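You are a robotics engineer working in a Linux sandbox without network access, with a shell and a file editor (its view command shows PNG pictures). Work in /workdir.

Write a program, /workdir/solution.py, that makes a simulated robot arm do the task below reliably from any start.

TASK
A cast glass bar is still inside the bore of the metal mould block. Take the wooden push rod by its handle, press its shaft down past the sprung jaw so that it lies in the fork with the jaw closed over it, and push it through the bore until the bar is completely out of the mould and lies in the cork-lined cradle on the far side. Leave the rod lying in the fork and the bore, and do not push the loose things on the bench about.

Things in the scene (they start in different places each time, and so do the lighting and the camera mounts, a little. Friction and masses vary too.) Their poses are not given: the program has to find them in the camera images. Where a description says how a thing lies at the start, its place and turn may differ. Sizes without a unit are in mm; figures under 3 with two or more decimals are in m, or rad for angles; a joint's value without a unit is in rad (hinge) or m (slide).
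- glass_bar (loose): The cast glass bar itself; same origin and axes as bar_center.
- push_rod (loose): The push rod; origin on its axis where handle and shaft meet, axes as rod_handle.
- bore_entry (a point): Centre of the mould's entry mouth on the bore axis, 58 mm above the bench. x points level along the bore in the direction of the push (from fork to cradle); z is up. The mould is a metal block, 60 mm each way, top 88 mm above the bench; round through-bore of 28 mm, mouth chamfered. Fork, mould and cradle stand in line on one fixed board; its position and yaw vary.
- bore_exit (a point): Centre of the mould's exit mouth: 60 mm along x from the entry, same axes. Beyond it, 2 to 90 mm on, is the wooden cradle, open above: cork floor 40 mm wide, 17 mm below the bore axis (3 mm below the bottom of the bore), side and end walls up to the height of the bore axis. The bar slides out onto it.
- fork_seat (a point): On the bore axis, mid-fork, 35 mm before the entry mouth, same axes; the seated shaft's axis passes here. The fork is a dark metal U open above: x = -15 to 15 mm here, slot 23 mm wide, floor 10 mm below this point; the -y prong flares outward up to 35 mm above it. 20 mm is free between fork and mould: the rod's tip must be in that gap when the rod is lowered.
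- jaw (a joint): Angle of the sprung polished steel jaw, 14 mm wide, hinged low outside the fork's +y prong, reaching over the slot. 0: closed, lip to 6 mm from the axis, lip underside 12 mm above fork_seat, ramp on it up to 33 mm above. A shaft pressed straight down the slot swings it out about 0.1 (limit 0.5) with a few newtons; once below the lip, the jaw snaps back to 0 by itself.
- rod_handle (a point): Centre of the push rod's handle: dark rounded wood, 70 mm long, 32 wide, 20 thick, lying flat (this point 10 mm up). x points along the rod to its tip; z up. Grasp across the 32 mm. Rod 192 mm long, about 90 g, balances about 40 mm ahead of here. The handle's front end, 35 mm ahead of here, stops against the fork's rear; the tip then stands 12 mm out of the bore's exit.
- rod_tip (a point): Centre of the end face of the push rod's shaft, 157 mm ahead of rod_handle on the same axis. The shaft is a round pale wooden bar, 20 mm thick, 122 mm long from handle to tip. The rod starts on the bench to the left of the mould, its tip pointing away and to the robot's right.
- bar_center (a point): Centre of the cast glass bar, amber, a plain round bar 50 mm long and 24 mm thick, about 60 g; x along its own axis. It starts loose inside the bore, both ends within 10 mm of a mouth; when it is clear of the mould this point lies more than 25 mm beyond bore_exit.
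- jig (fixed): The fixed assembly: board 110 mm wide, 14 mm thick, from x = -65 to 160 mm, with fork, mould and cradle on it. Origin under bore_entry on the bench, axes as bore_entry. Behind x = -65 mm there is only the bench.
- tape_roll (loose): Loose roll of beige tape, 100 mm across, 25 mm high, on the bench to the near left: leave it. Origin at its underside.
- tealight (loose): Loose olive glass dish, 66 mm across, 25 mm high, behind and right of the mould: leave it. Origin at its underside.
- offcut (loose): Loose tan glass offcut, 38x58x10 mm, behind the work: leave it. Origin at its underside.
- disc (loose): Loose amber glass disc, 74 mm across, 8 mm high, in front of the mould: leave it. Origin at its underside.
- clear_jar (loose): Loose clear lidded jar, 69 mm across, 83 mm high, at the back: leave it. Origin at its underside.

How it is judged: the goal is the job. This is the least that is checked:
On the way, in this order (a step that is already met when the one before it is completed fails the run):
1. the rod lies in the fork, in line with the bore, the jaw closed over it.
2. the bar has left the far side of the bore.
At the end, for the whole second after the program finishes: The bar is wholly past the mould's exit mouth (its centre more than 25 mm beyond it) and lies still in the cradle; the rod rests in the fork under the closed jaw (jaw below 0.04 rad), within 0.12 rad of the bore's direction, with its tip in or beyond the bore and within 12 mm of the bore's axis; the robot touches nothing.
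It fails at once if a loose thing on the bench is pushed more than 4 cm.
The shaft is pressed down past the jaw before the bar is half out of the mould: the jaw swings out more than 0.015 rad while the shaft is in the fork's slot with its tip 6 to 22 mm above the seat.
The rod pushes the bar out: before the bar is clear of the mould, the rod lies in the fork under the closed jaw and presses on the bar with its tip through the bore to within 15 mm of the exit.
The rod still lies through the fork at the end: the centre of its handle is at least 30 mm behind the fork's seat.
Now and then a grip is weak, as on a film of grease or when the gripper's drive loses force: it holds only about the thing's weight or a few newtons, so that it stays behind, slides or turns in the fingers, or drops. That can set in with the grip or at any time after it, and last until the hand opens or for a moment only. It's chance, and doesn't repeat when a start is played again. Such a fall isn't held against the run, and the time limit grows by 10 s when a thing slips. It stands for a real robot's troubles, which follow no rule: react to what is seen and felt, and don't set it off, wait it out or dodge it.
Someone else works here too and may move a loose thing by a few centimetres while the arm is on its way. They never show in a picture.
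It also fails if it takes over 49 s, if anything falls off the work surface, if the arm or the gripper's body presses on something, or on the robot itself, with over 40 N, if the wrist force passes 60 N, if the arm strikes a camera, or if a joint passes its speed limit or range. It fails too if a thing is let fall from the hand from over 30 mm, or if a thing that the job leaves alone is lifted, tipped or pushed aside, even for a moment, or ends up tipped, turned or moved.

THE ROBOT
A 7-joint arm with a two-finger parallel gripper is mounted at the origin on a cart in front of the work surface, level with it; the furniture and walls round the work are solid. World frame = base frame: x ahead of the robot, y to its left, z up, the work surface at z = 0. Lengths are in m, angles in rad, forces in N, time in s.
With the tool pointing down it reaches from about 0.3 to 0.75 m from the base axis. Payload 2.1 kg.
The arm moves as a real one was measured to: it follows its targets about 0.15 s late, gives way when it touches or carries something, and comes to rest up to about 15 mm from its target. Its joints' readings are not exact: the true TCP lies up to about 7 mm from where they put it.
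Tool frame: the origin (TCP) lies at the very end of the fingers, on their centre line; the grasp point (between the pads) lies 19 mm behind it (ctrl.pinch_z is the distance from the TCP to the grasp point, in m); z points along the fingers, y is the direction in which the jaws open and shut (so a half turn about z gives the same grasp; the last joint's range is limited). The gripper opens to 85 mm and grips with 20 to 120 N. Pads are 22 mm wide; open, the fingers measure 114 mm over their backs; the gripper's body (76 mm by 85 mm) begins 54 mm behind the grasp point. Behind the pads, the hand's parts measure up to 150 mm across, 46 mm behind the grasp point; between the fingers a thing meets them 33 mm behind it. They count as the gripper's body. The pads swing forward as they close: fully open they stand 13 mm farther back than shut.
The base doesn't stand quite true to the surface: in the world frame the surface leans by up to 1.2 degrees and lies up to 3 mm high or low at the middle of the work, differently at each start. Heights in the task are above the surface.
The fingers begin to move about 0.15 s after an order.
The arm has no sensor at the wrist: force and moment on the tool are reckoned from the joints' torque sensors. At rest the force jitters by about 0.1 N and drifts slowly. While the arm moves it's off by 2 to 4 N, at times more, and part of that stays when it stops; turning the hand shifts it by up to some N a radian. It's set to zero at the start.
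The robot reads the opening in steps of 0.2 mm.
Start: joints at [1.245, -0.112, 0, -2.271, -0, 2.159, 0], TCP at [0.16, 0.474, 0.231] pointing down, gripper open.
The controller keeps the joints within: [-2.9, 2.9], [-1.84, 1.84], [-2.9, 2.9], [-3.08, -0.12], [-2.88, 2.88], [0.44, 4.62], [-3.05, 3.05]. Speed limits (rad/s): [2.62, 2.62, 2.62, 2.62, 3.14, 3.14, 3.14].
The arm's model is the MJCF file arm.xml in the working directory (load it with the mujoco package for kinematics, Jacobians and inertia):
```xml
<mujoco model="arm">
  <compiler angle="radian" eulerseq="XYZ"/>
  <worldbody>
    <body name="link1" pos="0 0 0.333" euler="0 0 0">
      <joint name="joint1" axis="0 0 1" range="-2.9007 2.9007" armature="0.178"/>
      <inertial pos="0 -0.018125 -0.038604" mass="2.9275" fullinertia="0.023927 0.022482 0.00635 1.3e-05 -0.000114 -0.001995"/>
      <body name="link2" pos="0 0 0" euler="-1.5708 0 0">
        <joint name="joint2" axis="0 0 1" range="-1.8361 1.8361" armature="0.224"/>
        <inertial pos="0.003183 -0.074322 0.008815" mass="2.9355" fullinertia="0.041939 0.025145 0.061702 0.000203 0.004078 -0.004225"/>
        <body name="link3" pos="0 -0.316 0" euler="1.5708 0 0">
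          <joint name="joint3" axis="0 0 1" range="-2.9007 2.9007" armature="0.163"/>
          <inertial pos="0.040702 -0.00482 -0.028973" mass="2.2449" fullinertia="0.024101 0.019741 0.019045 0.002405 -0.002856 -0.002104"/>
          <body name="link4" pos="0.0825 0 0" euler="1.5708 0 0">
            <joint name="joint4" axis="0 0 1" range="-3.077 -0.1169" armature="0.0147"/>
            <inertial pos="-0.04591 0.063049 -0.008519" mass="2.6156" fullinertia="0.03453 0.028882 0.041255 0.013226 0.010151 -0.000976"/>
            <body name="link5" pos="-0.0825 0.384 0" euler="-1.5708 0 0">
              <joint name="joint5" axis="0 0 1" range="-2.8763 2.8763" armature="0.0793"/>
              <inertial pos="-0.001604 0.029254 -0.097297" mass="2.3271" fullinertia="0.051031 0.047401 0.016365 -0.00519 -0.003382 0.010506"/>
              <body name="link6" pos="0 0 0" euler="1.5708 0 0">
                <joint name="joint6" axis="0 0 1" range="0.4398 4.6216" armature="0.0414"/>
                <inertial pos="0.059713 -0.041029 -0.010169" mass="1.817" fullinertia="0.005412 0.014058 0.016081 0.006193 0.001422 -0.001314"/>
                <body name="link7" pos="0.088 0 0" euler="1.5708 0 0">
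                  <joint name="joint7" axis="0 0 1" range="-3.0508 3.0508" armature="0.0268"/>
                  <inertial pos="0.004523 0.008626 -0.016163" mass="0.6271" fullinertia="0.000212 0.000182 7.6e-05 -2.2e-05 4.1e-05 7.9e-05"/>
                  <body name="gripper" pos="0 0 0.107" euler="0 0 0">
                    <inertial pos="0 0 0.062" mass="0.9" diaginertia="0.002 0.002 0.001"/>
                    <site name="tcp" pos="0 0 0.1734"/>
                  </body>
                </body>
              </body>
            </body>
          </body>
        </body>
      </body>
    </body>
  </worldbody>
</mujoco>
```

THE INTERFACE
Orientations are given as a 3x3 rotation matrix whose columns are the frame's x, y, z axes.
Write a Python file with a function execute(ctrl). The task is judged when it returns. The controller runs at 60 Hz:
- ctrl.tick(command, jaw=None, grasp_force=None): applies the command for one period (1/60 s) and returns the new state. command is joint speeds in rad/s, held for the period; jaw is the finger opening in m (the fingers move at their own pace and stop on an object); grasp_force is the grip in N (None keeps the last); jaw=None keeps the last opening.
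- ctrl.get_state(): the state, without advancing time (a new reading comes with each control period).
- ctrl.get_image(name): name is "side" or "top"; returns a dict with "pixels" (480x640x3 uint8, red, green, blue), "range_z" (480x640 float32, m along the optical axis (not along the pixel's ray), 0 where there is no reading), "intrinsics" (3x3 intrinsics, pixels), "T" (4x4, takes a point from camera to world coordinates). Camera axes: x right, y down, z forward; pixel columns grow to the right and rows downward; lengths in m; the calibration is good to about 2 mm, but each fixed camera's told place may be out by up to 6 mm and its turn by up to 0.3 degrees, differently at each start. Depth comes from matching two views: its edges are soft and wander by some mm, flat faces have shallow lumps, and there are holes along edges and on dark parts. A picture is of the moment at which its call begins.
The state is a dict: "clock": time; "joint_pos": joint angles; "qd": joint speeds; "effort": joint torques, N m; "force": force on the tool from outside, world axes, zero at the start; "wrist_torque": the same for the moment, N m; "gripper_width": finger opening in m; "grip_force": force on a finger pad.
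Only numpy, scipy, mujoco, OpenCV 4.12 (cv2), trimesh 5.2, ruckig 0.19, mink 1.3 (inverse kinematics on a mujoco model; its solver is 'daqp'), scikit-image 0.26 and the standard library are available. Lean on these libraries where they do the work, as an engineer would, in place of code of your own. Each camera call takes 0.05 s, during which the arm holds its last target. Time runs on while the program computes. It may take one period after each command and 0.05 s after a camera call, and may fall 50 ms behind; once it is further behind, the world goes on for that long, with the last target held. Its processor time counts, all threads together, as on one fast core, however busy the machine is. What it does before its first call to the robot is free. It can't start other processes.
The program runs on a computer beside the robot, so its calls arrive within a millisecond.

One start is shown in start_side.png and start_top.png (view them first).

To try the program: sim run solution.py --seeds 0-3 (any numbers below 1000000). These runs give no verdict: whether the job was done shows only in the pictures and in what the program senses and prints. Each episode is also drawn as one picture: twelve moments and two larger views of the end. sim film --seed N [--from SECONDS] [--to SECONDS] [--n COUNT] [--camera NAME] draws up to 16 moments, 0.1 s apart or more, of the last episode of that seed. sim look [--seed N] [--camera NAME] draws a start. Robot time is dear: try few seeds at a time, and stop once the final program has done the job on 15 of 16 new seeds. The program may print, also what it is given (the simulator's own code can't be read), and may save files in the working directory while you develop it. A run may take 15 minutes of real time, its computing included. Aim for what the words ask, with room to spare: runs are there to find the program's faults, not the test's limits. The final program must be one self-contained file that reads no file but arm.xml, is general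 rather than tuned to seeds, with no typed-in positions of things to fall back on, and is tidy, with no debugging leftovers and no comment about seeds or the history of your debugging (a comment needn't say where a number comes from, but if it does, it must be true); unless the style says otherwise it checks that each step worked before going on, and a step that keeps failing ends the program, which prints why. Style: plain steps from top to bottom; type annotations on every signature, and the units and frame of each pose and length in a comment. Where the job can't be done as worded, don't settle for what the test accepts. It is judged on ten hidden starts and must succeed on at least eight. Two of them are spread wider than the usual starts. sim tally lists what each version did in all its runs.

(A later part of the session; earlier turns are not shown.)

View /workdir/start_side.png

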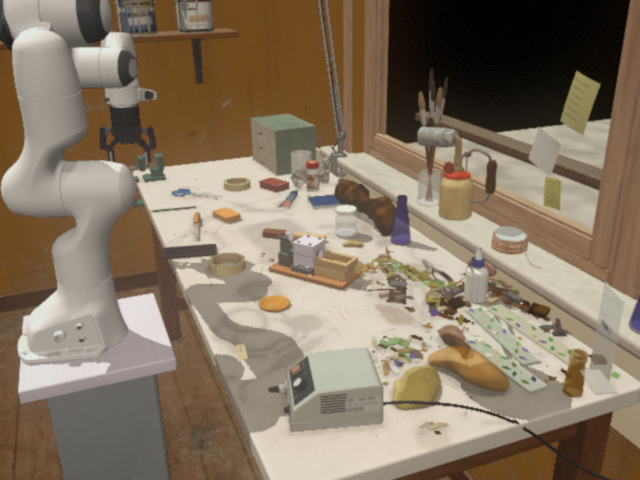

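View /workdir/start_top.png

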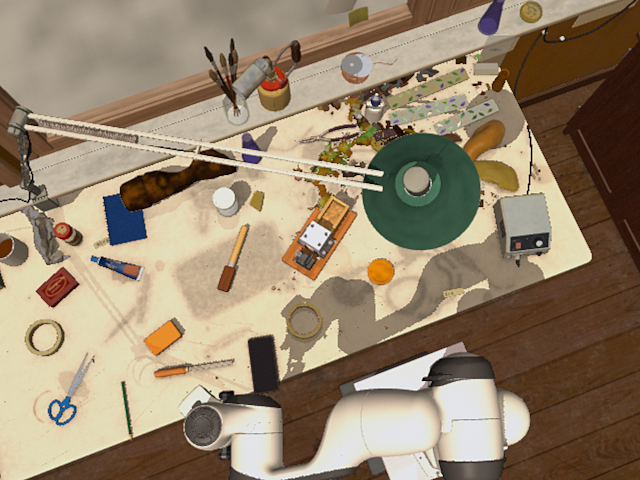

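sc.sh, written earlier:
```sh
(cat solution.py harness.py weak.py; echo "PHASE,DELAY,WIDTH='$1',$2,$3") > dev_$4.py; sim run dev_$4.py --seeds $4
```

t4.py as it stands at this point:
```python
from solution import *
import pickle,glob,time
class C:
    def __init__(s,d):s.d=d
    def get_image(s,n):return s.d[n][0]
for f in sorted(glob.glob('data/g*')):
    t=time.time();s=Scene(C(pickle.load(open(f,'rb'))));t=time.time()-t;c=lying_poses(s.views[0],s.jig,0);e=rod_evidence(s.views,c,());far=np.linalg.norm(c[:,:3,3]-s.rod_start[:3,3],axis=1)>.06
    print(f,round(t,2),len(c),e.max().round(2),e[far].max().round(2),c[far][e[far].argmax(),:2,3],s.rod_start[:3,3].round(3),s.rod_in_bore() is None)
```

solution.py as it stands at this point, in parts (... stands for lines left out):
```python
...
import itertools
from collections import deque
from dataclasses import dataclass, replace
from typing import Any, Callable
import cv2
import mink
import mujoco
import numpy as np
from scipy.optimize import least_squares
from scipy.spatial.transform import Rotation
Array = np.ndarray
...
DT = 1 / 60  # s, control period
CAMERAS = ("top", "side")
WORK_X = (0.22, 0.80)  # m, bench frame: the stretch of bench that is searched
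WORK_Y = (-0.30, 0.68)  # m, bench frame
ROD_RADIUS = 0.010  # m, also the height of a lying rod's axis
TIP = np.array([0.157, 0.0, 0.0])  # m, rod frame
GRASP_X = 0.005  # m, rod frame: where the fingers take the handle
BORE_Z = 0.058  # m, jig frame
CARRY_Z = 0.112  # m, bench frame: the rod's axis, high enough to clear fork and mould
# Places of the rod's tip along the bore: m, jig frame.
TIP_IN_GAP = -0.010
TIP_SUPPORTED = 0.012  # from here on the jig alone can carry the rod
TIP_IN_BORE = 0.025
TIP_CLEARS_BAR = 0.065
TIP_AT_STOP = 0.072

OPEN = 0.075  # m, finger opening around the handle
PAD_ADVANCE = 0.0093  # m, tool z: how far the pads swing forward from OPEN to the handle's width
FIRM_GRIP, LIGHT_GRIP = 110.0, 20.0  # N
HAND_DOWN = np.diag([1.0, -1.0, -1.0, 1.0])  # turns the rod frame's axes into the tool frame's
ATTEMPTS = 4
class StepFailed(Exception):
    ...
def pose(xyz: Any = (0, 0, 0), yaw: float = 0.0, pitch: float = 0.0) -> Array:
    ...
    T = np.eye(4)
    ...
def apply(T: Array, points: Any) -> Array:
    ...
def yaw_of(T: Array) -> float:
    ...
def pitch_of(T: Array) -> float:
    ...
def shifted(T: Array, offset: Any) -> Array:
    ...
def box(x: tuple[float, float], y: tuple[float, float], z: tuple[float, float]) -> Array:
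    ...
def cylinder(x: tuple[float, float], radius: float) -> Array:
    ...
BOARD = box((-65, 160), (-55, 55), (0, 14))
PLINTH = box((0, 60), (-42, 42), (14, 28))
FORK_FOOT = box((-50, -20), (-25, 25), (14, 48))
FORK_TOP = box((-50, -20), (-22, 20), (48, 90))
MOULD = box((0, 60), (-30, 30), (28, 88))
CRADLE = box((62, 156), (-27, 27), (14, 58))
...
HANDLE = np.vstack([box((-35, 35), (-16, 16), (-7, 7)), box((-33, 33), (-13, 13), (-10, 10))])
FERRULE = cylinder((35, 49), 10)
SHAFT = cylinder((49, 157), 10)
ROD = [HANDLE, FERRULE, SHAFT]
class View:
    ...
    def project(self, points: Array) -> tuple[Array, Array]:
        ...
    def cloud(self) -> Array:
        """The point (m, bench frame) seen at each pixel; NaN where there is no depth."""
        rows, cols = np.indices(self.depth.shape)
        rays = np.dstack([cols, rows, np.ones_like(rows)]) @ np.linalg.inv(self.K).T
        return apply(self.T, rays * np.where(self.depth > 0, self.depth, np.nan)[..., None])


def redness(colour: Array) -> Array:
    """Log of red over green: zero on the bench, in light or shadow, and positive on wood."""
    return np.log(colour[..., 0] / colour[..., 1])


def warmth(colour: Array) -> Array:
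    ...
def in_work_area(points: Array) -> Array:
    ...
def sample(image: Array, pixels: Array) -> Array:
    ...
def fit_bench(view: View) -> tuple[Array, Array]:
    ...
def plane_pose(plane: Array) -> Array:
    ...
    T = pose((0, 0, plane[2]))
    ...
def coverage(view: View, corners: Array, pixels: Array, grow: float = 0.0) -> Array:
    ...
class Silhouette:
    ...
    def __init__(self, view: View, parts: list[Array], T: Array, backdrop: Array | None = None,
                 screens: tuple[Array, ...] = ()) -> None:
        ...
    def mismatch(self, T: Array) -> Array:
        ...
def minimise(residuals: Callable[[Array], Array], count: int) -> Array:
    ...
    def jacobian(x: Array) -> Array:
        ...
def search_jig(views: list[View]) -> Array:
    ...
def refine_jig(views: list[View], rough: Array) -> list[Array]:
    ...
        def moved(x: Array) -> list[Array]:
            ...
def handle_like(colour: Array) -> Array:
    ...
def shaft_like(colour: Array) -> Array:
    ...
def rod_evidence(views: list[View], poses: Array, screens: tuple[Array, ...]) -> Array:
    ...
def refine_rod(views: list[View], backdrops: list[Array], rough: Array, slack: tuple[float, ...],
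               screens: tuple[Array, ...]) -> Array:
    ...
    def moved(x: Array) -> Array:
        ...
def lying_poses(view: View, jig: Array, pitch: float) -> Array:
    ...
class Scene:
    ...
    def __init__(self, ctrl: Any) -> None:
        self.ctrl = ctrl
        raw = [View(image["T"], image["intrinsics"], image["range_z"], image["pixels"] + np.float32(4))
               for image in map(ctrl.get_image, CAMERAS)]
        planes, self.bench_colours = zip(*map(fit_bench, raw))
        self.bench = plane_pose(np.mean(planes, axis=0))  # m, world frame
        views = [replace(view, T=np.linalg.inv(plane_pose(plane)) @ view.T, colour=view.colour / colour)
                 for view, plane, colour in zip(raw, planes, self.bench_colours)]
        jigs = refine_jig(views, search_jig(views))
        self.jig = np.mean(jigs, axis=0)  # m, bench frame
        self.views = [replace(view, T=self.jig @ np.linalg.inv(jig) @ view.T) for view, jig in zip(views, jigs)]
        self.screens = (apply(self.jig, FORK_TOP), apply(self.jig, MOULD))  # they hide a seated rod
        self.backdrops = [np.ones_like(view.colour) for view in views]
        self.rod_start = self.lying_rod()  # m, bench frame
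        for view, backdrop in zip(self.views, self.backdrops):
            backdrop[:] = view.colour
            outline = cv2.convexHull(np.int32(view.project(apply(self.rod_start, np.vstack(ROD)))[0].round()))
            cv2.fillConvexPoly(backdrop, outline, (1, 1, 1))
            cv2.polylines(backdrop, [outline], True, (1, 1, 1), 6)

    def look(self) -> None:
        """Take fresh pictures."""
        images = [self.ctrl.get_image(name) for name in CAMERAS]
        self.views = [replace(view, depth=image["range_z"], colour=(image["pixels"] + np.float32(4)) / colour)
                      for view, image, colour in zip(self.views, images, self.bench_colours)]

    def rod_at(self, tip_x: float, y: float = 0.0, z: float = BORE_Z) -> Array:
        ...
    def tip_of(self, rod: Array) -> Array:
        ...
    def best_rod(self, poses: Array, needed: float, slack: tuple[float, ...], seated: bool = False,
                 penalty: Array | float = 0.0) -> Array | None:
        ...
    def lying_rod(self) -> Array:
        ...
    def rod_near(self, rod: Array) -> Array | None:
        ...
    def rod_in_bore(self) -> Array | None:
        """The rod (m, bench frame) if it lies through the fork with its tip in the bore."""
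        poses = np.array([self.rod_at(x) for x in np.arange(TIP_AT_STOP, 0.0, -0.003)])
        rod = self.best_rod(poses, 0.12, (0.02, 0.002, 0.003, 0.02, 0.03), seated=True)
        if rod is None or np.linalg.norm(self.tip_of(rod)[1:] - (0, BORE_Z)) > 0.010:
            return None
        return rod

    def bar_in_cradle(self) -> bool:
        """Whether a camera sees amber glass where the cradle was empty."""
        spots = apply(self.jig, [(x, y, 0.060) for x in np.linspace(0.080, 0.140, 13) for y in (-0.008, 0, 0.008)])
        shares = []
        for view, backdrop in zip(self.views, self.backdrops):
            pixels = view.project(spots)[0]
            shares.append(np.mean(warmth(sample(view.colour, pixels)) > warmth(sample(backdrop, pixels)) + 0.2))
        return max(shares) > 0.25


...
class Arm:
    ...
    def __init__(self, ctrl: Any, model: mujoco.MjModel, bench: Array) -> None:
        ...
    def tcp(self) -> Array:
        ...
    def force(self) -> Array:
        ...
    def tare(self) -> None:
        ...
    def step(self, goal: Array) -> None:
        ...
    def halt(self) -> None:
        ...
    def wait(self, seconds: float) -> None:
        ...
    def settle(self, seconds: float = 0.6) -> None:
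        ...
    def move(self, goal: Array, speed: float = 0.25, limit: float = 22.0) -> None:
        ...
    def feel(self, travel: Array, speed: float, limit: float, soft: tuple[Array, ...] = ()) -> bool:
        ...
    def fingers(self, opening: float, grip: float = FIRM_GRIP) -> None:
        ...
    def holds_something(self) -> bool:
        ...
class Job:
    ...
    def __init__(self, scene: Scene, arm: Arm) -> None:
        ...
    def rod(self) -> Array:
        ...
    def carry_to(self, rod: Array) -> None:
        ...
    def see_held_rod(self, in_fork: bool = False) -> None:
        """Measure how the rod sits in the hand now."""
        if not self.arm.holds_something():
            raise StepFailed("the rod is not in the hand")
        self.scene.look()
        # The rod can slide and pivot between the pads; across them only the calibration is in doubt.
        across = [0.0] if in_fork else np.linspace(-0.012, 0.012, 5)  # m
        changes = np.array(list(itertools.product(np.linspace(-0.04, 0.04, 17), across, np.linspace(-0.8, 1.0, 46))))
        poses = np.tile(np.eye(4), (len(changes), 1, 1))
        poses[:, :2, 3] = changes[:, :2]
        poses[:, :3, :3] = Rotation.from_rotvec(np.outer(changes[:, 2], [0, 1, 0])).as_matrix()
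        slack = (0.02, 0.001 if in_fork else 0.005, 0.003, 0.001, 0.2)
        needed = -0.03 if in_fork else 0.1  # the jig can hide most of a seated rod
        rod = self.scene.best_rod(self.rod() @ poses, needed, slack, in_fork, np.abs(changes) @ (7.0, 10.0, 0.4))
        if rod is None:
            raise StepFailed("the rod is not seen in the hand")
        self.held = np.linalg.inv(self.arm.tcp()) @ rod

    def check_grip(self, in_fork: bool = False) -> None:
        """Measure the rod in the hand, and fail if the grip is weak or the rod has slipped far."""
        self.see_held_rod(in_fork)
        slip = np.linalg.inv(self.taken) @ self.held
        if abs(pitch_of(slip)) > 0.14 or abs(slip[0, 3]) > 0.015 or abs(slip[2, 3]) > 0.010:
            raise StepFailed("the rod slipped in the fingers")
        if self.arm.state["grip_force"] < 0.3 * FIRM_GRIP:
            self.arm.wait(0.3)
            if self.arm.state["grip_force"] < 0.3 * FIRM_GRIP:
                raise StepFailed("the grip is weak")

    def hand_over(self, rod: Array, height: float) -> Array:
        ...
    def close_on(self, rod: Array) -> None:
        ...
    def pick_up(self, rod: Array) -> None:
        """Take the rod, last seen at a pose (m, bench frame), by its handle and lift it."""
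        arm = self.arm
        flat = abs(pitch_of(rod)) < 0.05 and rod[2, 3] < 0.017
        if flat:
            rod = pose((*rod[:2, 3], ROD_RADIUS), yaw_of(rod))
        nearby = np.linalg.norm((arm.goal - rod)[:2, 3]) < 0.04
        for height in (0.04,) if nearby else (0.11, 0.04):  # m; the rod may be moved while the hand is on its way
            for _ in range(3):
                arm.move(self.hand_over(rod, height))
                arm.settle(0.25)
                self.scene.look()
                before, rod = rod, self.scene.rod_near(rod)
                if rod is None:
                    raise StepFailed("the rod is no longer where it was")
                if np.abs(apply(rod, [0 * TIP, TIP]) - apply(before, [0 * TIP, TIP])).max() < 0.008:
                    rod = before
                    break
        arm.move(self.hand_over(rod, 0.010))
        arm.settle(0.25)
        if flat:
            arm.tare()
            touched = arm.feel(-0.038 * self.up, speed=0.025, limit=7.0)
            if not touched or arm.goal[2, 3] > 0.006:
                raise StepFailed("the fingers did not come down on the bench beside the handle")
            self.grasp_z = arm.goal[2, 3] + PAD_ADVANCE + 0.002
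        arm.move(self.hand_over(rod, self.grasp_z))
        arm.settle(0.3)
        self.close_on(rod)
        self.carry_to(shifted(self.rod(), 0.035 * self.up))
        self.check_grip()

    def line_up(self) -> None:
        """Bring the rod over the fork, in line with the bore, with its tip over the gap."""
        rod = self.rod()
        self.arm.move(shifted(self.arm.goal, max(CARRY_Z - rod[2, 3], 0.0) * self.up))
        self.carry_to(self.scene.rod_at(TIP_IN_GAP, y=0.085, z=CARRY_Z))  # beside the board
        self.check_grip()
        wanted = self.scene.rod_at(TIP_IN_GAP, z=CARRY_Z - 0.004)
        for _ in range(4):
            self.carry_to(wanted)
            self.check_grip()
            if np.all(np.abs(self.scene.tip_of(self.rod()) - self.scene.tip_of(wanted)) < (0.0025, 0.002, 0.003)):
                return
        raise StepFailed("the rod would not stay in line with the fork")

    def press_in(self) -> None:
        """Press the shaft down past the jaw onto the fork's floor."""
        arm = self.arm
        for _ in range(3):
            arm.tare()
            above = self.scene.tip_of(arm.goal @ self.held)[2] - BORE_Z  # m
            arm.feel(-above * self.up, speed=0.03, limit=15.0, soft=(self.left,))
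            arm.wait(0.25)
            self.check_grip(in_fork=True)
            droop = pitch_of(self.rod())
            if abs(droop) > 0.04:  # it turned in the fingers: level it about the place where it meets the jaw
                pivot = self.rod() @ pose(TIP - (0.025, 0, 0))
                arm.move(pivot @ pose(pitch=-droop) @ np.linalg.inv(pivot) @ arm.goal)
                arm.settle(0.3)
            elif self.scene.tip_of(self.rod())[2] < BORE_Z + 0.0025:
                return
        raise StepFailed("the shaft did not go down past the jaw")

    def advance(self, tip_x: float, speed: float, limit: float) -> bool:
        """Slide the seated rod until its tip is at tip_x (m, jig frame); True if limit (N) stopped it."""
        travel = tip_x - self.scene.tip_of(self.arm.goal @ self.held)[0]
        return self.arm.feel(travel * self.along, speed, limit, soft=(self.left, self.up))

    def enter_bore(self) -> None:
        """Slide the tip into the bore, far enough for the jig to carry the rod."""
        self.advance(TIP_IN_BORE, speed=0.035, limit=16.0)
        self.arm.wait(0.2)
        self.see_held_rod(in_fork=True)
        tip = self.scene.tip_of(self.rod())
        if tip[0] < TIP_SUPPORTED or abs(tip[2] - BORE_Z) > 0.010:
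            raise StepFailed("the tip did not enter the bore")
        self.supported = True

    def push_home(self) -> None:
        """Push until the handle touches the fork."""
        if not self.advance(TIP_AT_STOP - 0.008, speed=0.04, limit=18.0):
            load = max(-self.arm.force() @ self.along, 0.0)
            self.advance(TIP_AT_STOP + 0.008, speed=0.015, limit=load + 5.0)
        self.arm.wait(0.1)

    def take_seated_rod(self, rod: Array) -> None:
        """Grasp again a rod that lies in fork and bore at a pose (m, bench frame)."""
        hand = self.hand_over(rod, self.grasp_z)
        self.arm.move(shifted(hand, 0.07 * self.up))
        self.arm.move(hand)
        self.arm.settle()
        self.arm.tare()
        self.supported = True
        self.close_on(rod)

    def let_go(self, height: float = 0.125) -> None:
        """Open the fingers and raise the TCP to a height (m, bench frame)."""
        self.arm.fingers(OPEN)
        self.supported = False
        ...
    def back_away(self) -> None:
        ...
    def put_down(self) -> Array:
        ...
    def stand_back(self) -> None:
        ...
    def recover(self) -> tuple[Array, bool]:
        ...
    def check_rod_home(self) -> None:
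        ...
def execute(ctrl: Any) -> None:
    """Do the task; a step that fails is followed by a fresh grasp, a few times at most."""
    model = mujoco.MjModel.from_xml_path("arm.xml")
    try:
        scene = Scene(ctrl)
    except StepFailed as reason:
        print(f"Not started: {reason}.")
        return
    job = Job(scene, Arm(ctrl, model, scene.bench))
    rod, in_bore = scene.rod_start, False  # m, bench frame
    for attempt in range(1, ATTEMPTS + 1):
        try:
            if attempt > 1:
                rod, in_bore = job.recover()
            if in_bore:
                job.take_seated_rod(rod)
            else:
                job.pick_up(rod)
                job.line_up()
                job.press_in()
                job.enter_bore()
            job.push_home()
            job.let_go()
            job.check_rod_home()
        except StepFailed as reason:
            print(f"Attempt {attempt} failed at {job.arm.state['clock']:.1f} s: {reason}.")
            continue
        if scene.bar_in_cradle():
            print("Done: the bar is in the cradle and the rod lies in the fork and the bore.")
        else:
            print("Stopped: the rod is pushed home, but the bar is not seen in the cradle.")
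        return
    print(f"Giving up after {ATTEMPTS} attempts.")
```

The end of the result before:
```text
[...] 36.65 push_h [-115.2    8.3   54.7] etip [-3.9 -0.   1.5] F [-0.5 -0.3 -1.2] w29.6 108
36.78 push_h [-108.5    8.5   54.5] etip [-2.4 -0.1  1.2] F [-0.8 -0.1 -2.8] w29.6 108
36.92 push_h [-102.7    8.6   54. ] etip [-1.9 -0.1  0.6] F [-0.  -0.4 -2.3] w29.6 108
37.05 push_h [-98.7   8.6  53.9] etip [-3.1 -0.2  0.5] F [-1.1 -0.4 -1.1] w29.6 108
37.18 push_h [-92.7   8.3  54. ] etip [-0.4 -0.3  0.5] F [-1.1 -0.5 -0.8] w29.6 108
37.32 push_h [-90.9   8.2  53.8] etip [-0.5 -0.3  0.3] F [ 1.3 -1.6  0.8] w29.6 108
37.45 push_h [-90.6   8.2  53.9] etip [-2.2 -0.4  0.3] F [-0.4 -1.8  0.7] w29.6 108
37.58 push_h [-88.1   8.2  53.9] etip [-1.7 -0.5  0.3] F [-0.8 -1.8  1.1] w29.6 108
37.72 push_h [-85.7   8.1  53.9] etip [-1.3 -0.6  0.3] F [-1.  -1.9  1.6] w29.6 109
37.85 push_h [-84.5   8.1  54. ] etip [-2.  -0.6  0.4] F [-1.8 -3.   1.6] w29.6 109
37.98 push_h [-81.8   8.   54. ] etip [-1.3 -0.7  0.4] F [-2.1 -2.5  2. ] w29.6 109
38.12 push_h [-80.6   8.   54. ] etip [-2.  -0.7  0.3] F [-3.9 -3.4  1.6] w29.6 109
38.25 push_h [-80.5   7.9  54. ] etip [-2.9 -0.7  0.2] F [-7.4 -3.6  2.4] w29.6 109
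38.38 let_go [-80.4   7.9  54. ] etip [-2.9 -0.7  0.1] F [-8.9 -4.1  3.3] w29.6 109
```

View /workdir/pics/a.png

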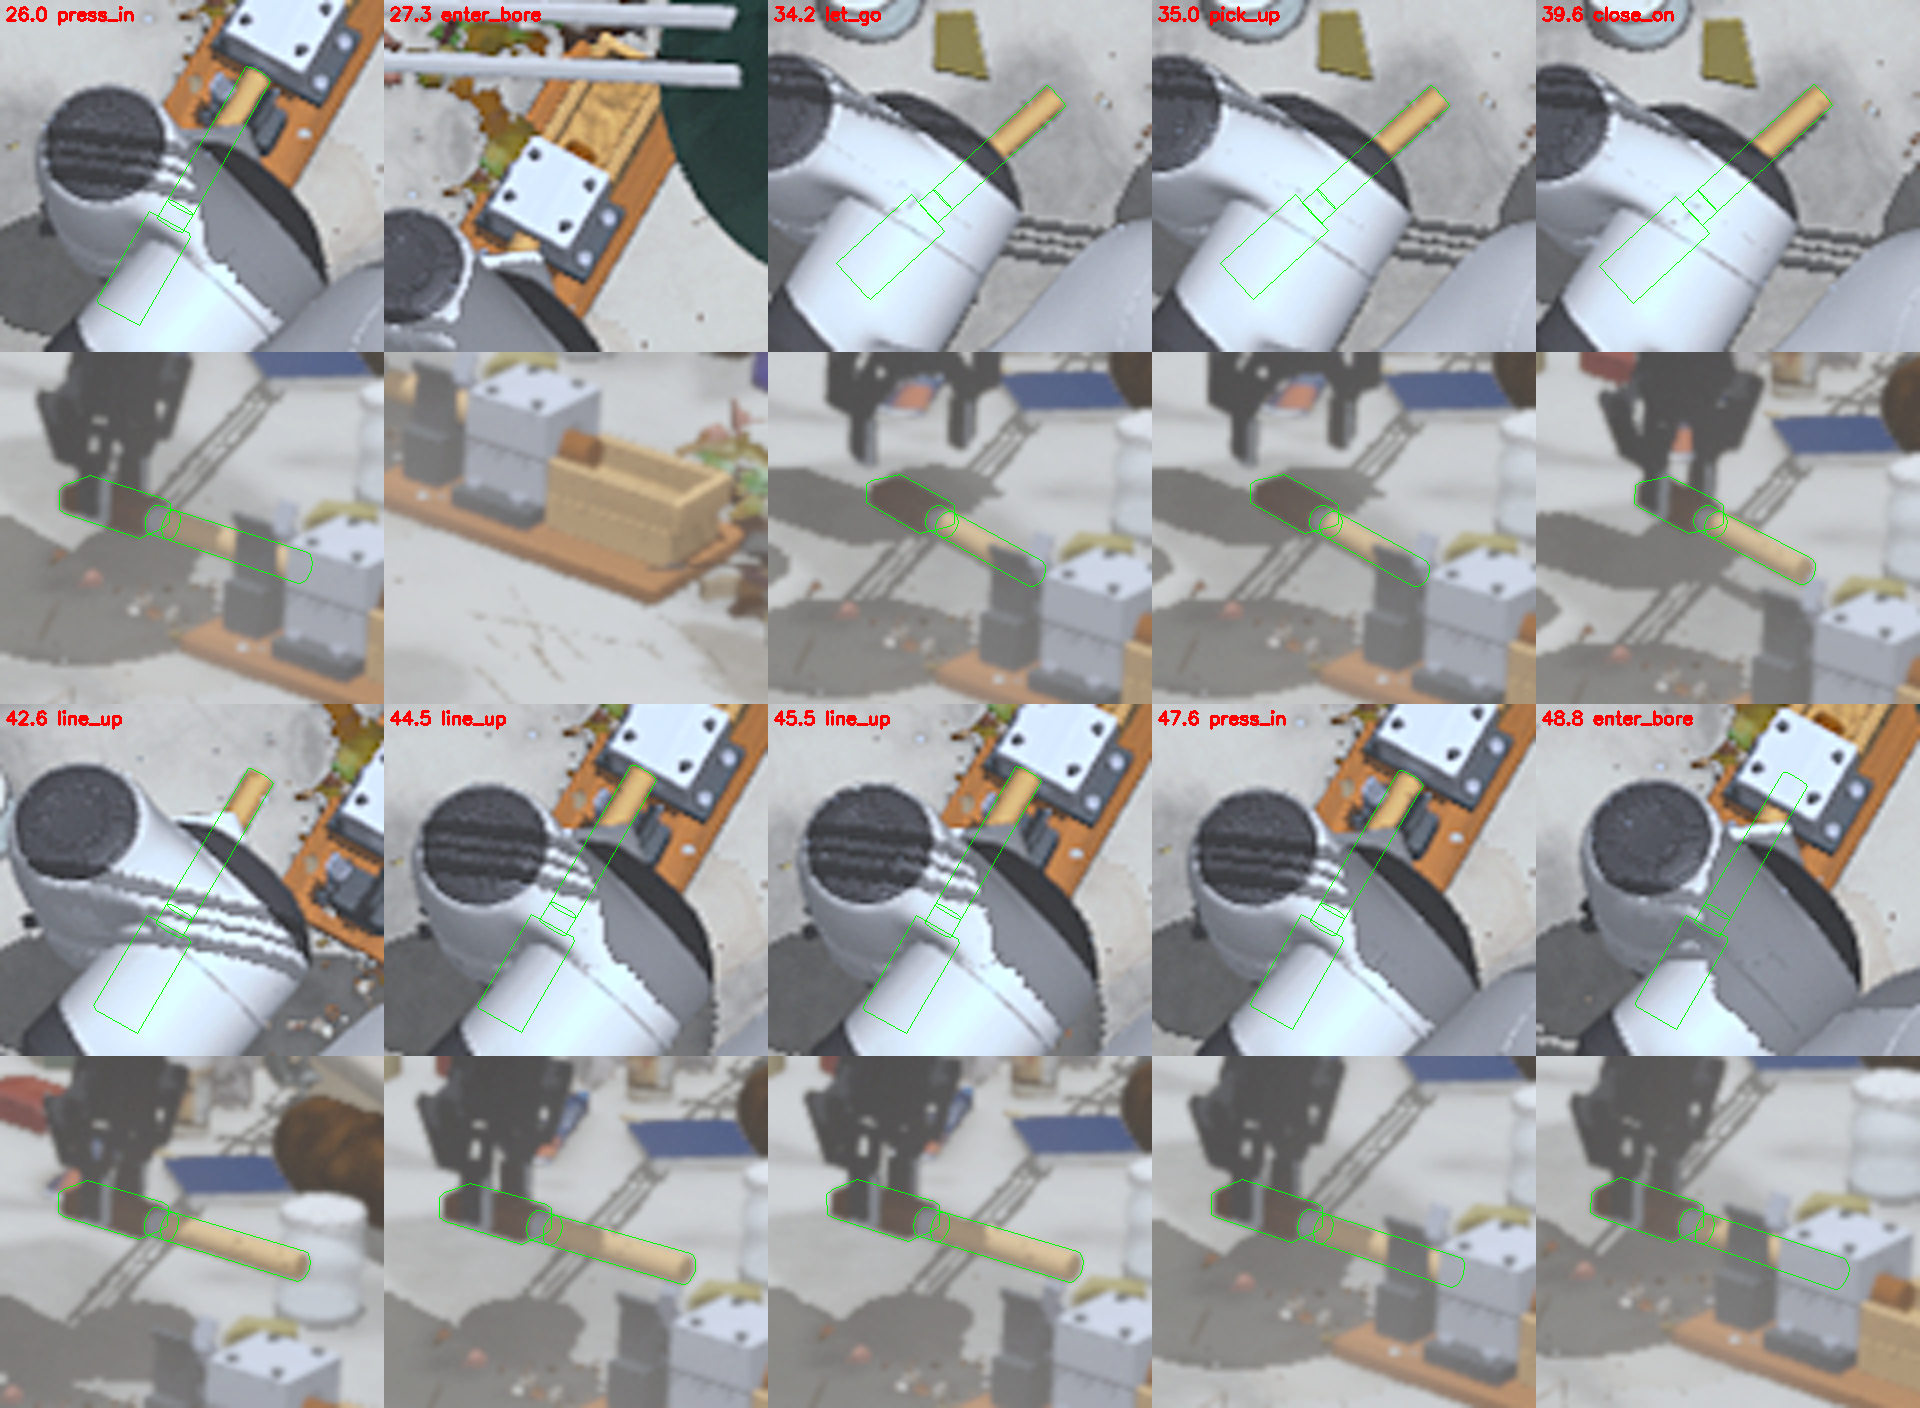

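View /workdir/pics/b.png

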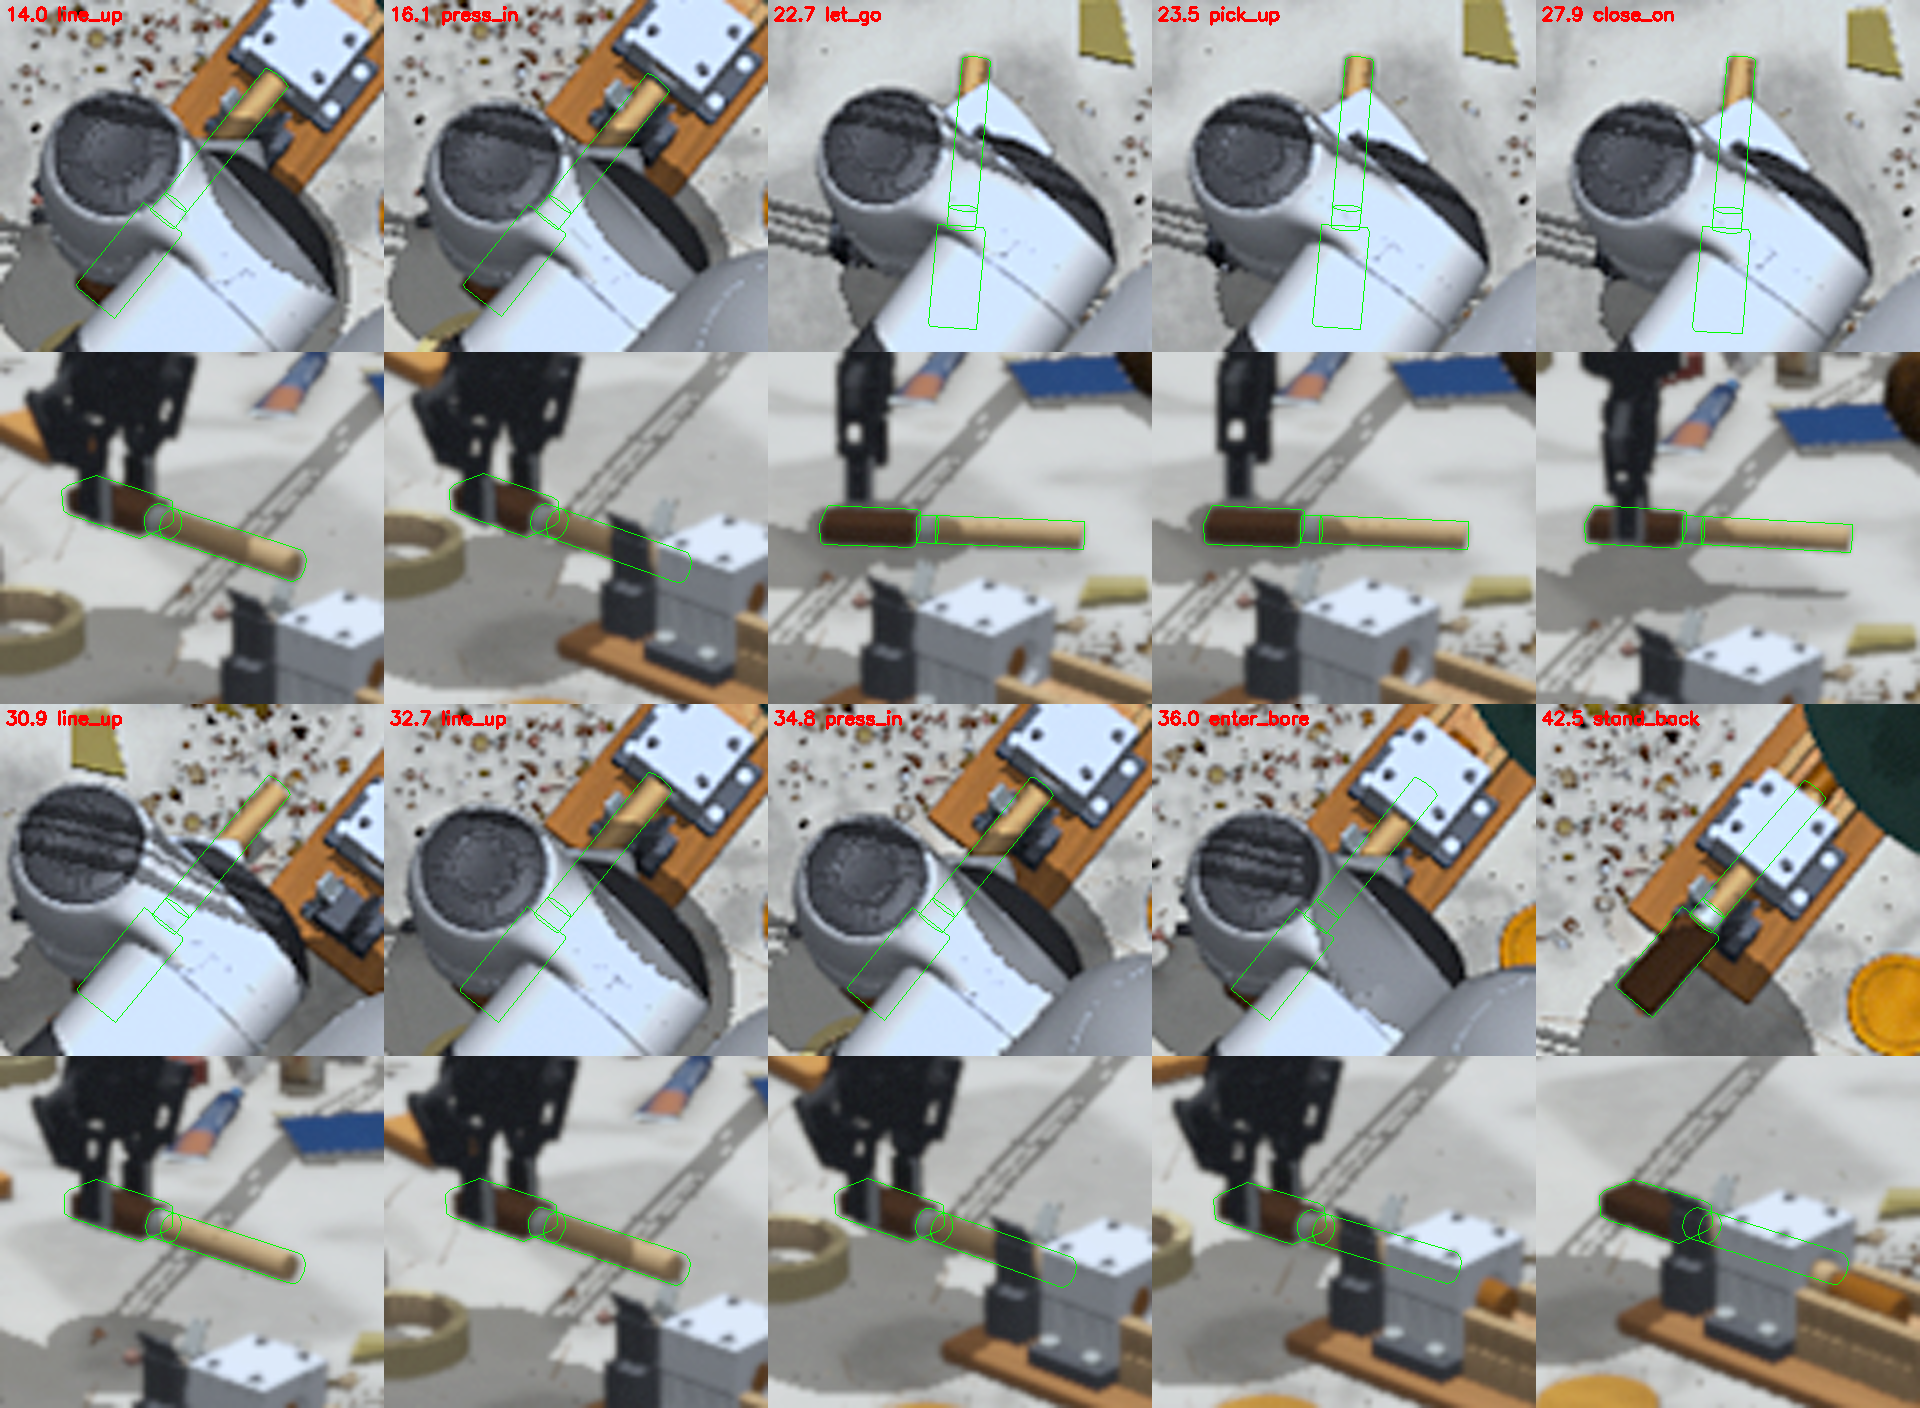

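```bash
cd /workdir; python - <<'E'
import pickle,glob,numpy as np,cv2
for f in sorted(glob.glob('data/*')):
    d=pickle.load(open(f,'rb'));print([np.percentile(cv2.blur(d[n][0]['pixels'],(3,3)).reshape(-1,3),.3,axis=0) for n in('top','side')])
for f in sorted(glob.glob('logs/*')):
    d=pickle.load(open(f,'rb'));print(f,[np.percentile(v['colour'].reshape(-1,3),.3,axis=0)/150 for v in d['pics'][0][2]])
E
python - <<'E'
s=open('/workdir/solution.py').read()
def rep(a,b):
    global s
    assert s.count(a)==1,a
    s=s.replace(a,b)
rep('''def redness(''','''def without_haze(pixels: Array) -> Array:
    """A picture's colours less the grey veil over it, which the darkest things in view give away."""
    veil = np.percentile(pixels[::3, ::3].max(axis=2), 0.5)
    return np.maximum(pixels - np.float32(veil), 0) + np.float32(20)


def redness(''')
rep('image["pixels"] + np.float32(4))\n','without_haze(image["pixels"]))\n')
rep('(image["pixels"] + np.float32(4)) / colour','without_haze(image["pixels"]) / colour')
rep("""0.12, (0.02, 0.002, 0.003, 0.02, 0.03), seated=True)
        if rod is None or np.linalg.norm(self.tip_of(rod)[1:] - (0, BORE_Z)) > 0.010:
            return None
        return rod
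""","""0.05, (0.02, 0.002, 0.003, 0.01, 0.01), seated=True)
        if rod is None:
            return None
        _, y, z = apply(np.linalg.inv(self.jig) @ rod, (0.035, 0, 0))  # m, jig frame: the shaft's root
        return rod if np.hypot(y, z - BORE_Z) < 0.008 else None
""")
rep('''    def bar_in_cradle(self) -> bool:
        """Whether a camera sees amber glass where the cradle was empty."""
        spots = apply(self.jig, [(x, y, 0.060) for x in np.linspace(0.080, 0.140, 13) for y in (-0.008, 0, 0.008)])
''','''    def bar_seen(self, near: float, far: float) -> bool:
        """Whether a camera sees amber glass in the once empty cradle, from x = near to far (m, jig frame)."""
        spots = apply(self.jig, [(x, y, 0.060) for x in np.linspace(near, far, 13) for y in (-0.008, 0, 0.008)])
''')
rep("scene.bar_in_cradle()","scene.bar_seen(0.090, 0.135)")
rep("""        slack = (0.02, 0.001 if in_fork else 0.005, 0.003, 0.001, 0.2)
        needed = -0.03 if in_fork else 0.1  # the jig can hide most of a seated rod
""","""        slack = (0.003, 0.001, 0.002, 0.001, 0.02) if in_fork else (0.02, 0.005, 0.003, 0.001, 0.2)
        needed = -0.2 if in_fork else 0.1  # the jig can hide most of a rod in the fork
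""")
rep('''    def check_grip(self, in_fork: bool = False) -> None:
        """Measure the rod in the hand, and fail if the grip is weak or the rod has slipped far."""
        self.see_held_rod(in_fork)
''','''    def check_grip(self) -> None:
        """Fail if the grip is weak or the rod, as last seen, has slipped far."""
''')
s=s.replace("        self.check_grip()\n        wanted","        self.see_held_rod()\n        self.check_grip()\n        wanted")
rep("0.035 * self.up))\n","0.035 * self.up))\n        self.see_held_rod()\n")
rep("self.carry_to(wanted)\n","self.carry_to(wanted)\n            self.see_held_rod()\n")
rep("""            self.check_grip(in_fork=True)
            droop = pitch_of(self.rod())
""","""            self.see_held_rod(in_fork=True)
            droop = pitch_of(self.rod())
            if abs(droop) <= 0.04 and self.scene.tip_of(self.rod())[2] < BORE_Z + 0.0025:
                return
            self.check_grip()
""")
rep("""            elif self.scene.tip_of(self.rod())[2] < BORE_Z + 0.0025:
                return
""","")
a=s.index("    def enter_bore");b=s.index("    def take_seated_rod")
s=s[:a]+'''    def push_home(self) -> None:
        """Push the rod through the bore until its handle touches the fork."""
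        arm = self.arm
        if not self.advance(TIP_AT_STOP - 0.008, speed=0.04, limit=18.0):
            load = max(-arm.force() @ self.along, 0.0)  # N
            self.advance(TIP_AT_STOP + 0.008, speed=0.015, limit=load + 5.0)
        arm.wait(0.1)
        on_handle = arm.state["gripper_width"] > 0.026
        if not (on_handle and self.scene.tip_of(self.rod())[0] > TIP_SUPPORTED):
            # Stopped at the mouth, or the fingers slid off the handle: only the bar tells how far the tip got.
            self.scene.look()
            if not (self.supported or self.scene.bar_seen(0.066, 0.080)):
                raise StepFailed("the tip did not enter the bore")
        self.supported = True

'''+s[b:]
rep("                job.enter_bore()\n","");rep("TIP_IN_BORE = 0.025\n","")
open('/workdir/solution.py','w').write(s)
E
sed -i 's/ enter_bore//' harness.py; cat >> harness.py <<'E'
def _bar(self,near,far,f=Scene.bar_seen):
    spots = apply(self.jig, [(x, y, 0.060) for x in np.linspace(near, far, 13) for y in (-0.008, 0, 0.008)])
    print('bar',[round(float(np.mean(warmth(sample(v.colour,v.project(spots)[0]))>warmth(sample(b,v.project(spots)[0]))+.2)),2) for v,b in zip(self.views,self.backdrops)]);return f(self,near,far)
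Scene.bar_seen=_bar
E
sed -i 's/e\[far\].max().round(2),c\[far\]\[e\[far\].argmax(),:2,3\]/e[far].max(initial=0).round(2),s.jig[:2,3].round(4),round(yaw_of(s.jig),3)/' t4.py; python t4.py
```

```text
[array([26., 14.,  3.]), array([0., 0., 0.])]
[array([29., 19.,  5.]), array([0., 0., 0.])]
[array([28., 15.,  6.]), array([0., 0., 0.])]
[array([26., 15.,  4.]), array([0., 0., 0.])]
[array([21., 10.,  3.]), array([1., 1., 0.])]
[array([19.,  7.,  2.]), array([0., 0., 0.])]
[array([23.,  9.,  4.]), array([0., 0., 0.])]
[array([18.,  7.,  3.]), array([0., 0., 0.])]
logs/4340.pkl [array([0.10666667, 0.08      , 0.02666667]), array([0.02, 0.02, 0.02])]
logs/4758.pkl [array([0.08666667, 0.05333333, 0.02      ]), array([0.01333333, 0.02      , 0.02      ])]
logs/5763.pkl [array([0.17333333, 0.09333333, 0.04666667]), array([0.01333333, 0.02      , 0.02      ])]
data/g0.pkl 3.52 2820 0.77 0.19 [0.5145 0.0839] -0.526 [0.554 0.282 0.008] True
data/g1.pkl 1.85 2040 1.08 0.1 [0.5471 0.1871] -1.092 [0.469 0.446 0.008] True
data/g2.pkl 0.87 2040 1.14 0.14 [0.4523 0.1721] -0.744 [0.482 0.414 0.007] True
data/g3.pkl 0.62 5220 1.2 0.5 [0.5622 0.0305] -1.041 [0.492 0.457 0.008] True
data/g4.pkl 0.68 2880 0.9 0.0 [0.5695 0.1099] -0.687 [0.457 0.327 0.009] True
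data/g5.pkl 0.59 4200 1.2 0.3 [0.5777 0.1353] -0.924 [0.415 0.489 0.009] True
data/g6.pkl 0.55 3960 1.2 0.16 [0.4656 0.0385] -0.87 [0.463 0.468 0.01 ] True
data/g7.pkl 0.68 3540 1.2 0.16 [0.6317 0.0523] -0.951 [0.512 0.476 0.009] True
```

```bash
cd /workdir; rm logs/*; python - <<'E'
s=open('/workdir/solution.py').read()
a=s.index("def without_haze");b=s.index("def redness(")
s=s[:a]+'''def colours(image: dict[str, Array]) -> Array:
    """A camera picture's red, green and blue, lifted off zero so that their ratios exist."""
    return image["pixels"] + np.float32(4)


'''+s[b:]
s=s.replace('without_haze(image["pixels"])','colours(image)').replace("pixels)) + 0.2))","pixels)) + 0.15))")
open('/workdir/solution.py','w').write(s)
E
sed -i 's/+\.2))/+.15))/' harness.py
cat > weak.py <<'E'

class _Weak:
    def __init__(s,c):s.c=c;s.n=0;s.done=False;s.w=None;s.f=0
    def __getattr__(s,k):return getattr(s.c,k)
    def tick(s,v,jaw=None,g=None):
        if _tag[0]==PHASE or s.n: s.n+=1
        if s.n>DELAY and not s.done:
            if jaw>0.05:s.done=True
            else:
                st=s.c.get_state()
                if s.w is None:s.w=st['gripper_width']+.0022
                elif s.n>DELAY+15: s.w+=np.clip(st['grip_force']-WIDTH,-1,8)*1.2e-6
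                jaw=s.w if WIDTH>0 else .04 if s.n<DELAY+40 else 0.
        return s.c.tick(v,jaw,g)
_ex2=execute
def execute(ctrl):_ex2(_Weak(ctrl))
E
sh sc.sh line_up 45 2 10 > o1 & sh sc.sh press_in 1 2 13 >o2 & sh sc.sh line_up 100 0 14 >o3 & sh sc.sh push_home 5 1 15 > o4; wait; cat o1 o2 o3 o4
```

```text
seed 10: ran (43.02 s, 1.75 s of it while the program computed)
  peaks (forces smoothed over 0.04 s; joint_speed as a share of its limit): {'wrist_N': 9.42, 'joint_speed': 0.4}
  printed:
    0.0 none
    0.0  ev 0.56 tip [-117.4  118.8    8.3] yaw -0.313 pitch -0.005
    jig [0.576 0.077] -1.01
    4.1 pick_up ev 0.36 tip [-117.9  119.7    8.5] yaw -0.295 pitch 0.001
    5.4 pick_up ev 0.39 tip [-118.   119.6    8.4] yaw -0.295 pitch 0.001
    10.0 close_on ev 0.50 tip [-118.9  114.6   43.7] yaw -0.313 pitch -0.004
    13.2 line_up ev 0.18 tip [-58.9  79.4   1. ] yaw 0.007 pitch 0.792
    Attempt 1 failed at 13.2 s: the rod slipped in the fingers.
    18.7 let_go ev 0.37 tip [-83.2 101.4   9. ] yaw -0.082 pitch 0.001
    20.4 pick_up ev 0.27 tip [-84.8 101.7   8.8] yaw -0.070 pitch 0.001
    21.8 pick_up ev 0.40 tip [-84.9 102.    8.7] yaw -0.068 pitch 0.001
    26.4 close_on ev 0.31 tip [-84.5  98.8  42.8] yaw -0.083 pitch 0.023
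    29.1 line_up ev 0.62 tip [-11.9  84.5 112.3] yaw 0.001 pitch 0.002
    30.9 line_up ev 0.57 tip [-10.1  -2.2 109.3] yaw 0.000 pitch -0.007
    31.9 line_up ev 0.62 tip [ -9.1   0.8 108.8] yaw 0.002 pitch -0.004
    34.0 press_in ev 0.01 tip [-7.1  0.9 56.1] yaw 0.001 pitch 0.002
    41.5 stand_back ev 0.08 tip [71.3  2.4 55.5] yaw -0.006 pitch 0.004
    bar [0.56, 0.59]
    Done: the bar is in the cradle and the rod lies in the fork and the bore.
    logs/5763.pkl
seed 10 drawn, picture: /workdir/pics/film_23_10.png
1 run
seed 13: ran (49.03 s, 1.72 s of it while the program computed)
  peaks (forces smoothed over 0.04 s; joint_speed as a share of its limit): {'wrist_N': 11.56, 'joint_speed': 0.31}; upsets: ['push_rod was moved 32 mm at 2.0 s']
  printed:
    0.0  ev 1.06 tip [-84.1 103.9   7.3] yaw 0.364 pitch 0.008
    jig [0.585 0.142] -0.94
    3.4 pick_up ev 0.64 tip [-73.8  74.    8.6] yaw 0.380 pitch 0.001
    4.5 pick_up ev 0.41 tip [-73.2  73.1   8.1] yaw 0.369 pitch 0.001
    5.7 pick_up ev 0.54 tip [-73.6  73.7   7.9] yaw 0.371 pitch 0.001
    10.4 close_on ev 0.52 tip [-74.7  70.4  44.8] yaw 0.383 pitch 0.002
    13.3 line_up ev 0.37 tip [-11.4  84.3 111.4] yaw -0.008 pitch -0.002
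    15.2 line_up ev 0.49 tip [-10.   -1.8 109.3] yaw 0.001 pitch 0.002
    17.2 press_in ev -0.08 tip [-5.9  0.1 45.1] yaw -0.000 pitch -0.033
    24.5 stand_back ev 0.40 tip [-8.   2.3 44.8] yaw 0.038 pitch -0.001
    Attempt 1 failed at 24.5 s: the rod is not lying in the fork and the bore.
    24.9 stand_back ev 0.40 tip [-8.1  2.1 45.4] yaw 0.037 pitch -0.000
    24.9 none
    24.9 stand_back ev 0.72 tip [-13.3  -0.4  69.8] yaw -0.002 pitch -0.332
    27.9 pick_up ev 0.58 tip [-13.4  -0.3  69.8] yaw 0.001 pitch -0.328
    29.3 pick_up ev 0.50 tip [-13.8  -0.1  69.4] yaw 0.003 pitch -0.328
    33.0 close_on ev 0.67 tip [-14.8  -0.6 103.1] yaw -0.003 pitch -0.328
    35.7 line_up ev 0.35 tip [-13.1  88.2 109.2] yaw 0.002 pitch 0.020
    37.5 line_up ev 0.49 tip [-10.2  -2.2 108.7] yaw 0.000 pitch 0.001
    38.0 line_up ev 0.60 tip [ -9.5  -0.2 108.7] yaw -0.000 pitch -0.001
    40.1 press_in ev 0.29 tip [-9.   0.4 56.4] yaw 0.000 pitch -0.001
    47.5 stand_back ev 0.23 tip [72.2  0.6 56.2] yaw 0.001 pitch 0.002
    bar [0.67, 0.74]
    Done: the bar is in the cradle and the rod lies in the fork and the bore.
    logs/5851.pkl
seed 13 drawn, picture: /workdir/pics/film_22_13.png
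1 run
seed 14: ran (40.93 s, 1.79 s of it while the program computed)
  peaks (forces smoothed over 0.04 s; joint_speed as a share of its limit): {'wrist_N': 13.21, 'joint_speed': 0.39}
  printed:
    0.0  ev 0.63 tip [-59.2 117.7  12.8] yaw -0.035 pitch -0.024
    jig [0.494 0.061] -0.98
    3.9 pick_up ev 0.20 tip [-59.9 118.6   8.8] yaw -0.031 pitch 0.000
    5.3 pick_up ev 0.20 tip [-59.9 118.7   9.1] yaw -0.027 pitch -0.001
    9.9 close_on ev 0.50 tip [-60.7 113.7  46.2] yaw -0.032 pitch -0.017
    Attempt 1 failed at 12.4 s: the rod is not in the hand.
    15.9 none
    15.9 stand_back ev 0.74 tip [ -5.2 105.   20.5] yaw 0.102 pitch -0.068
    18.8 pick_up ev 0.26 tip [ -8.4 104.7  19.1] yaw 0.088 pitch -0.067
    20.4 pick_up ev 0.32 tip [ -8.4 104.5  18.6] yaw 0.082 pitch -0.067
    24.1 close_on ev 0.35 tip [ -6.3 105.8  42.9] yaw 0.101 pitch -0.012
    26.0 line_up ev 0.66 tip [-10.4  85.  111.1] yaw 0.002 pitch 0.008
    27.8 line_up ev 0.51 tip [-10.4  -1.9 110.7] yaw -0.000 pitch -0.007
    29.9 press_in ev 0.14 tip [-9.4  0.5 60. ] yaw 0.000 pitch -0.042
    31.0 press_in ev 0.19 tip [-9.7  1.7 53.4] yaw -0.001 pitch 0.045
    32.2 press_in ev 0.10 tip [-9.   2.1 58. ] yaw 0.002 pitch -0.008
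    39.4 stand_back ev 0.26 tip [71.4  2.  56. ] yaw -0.002 pitch 0.001
    bar [0.51, 0.82]
    Done: the bar is in the cradle and the rod lies in the fork and the bore.
    logs/4944.pkl
seed 14 drawn, picture: /workdir/pics/film_21_14.png
1 run
seed 15: ran (24.94 s, 1.23 s of it while the program computed)
  peaks (forces smoothed over 0.04 s; joint_speed as a share of its limit): {'wrist_N': 9.54, 'joint_speed': 0.59}
  printed:
    0.0  ev 0.84 tip [-78.1 211.    8. ] yaw 0.843 pitch 0.003
    jig [0.475 0.171] -1.07
    3.3 pick_up ev 0.16 tip [-77.7 209.7   9.5] yaw 0.844 pitch 0.000
    4.6 pick_up ev 0.28 tip [-79.  209.4   8.8] yaw 0.840 pitch 0.001
    9.0 close_on ev 0.61 tip [-79.7 207.3  35.1] yaw 0.845 pitch 0.063
    11.7 line_up ev 0.64 tip [ -9.9  78.3 114.3] yaw -0.011 pitch -0.006
    13.6 line_up ev 0.54 tip [-10.5  -0.7 109. ] yaw 0.000 pitch -0.000
    15.6 press_in ev 0.13 tip [-32.3   0.1  55.6] yaw 0.001 pitch 0.025
    23.3 stand_back ev 0.19 tip [74.6  1.1 57.2] yaw -0.007 pitch -0.002
    bar [0.56, 0.9]
    Done: the bar is in the cradle and the rod lies in the fork and the bore.
    logs/4749.pkl
seed 15 drawn, picture: /workdir/pics/film_24_15.png
1 run
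```

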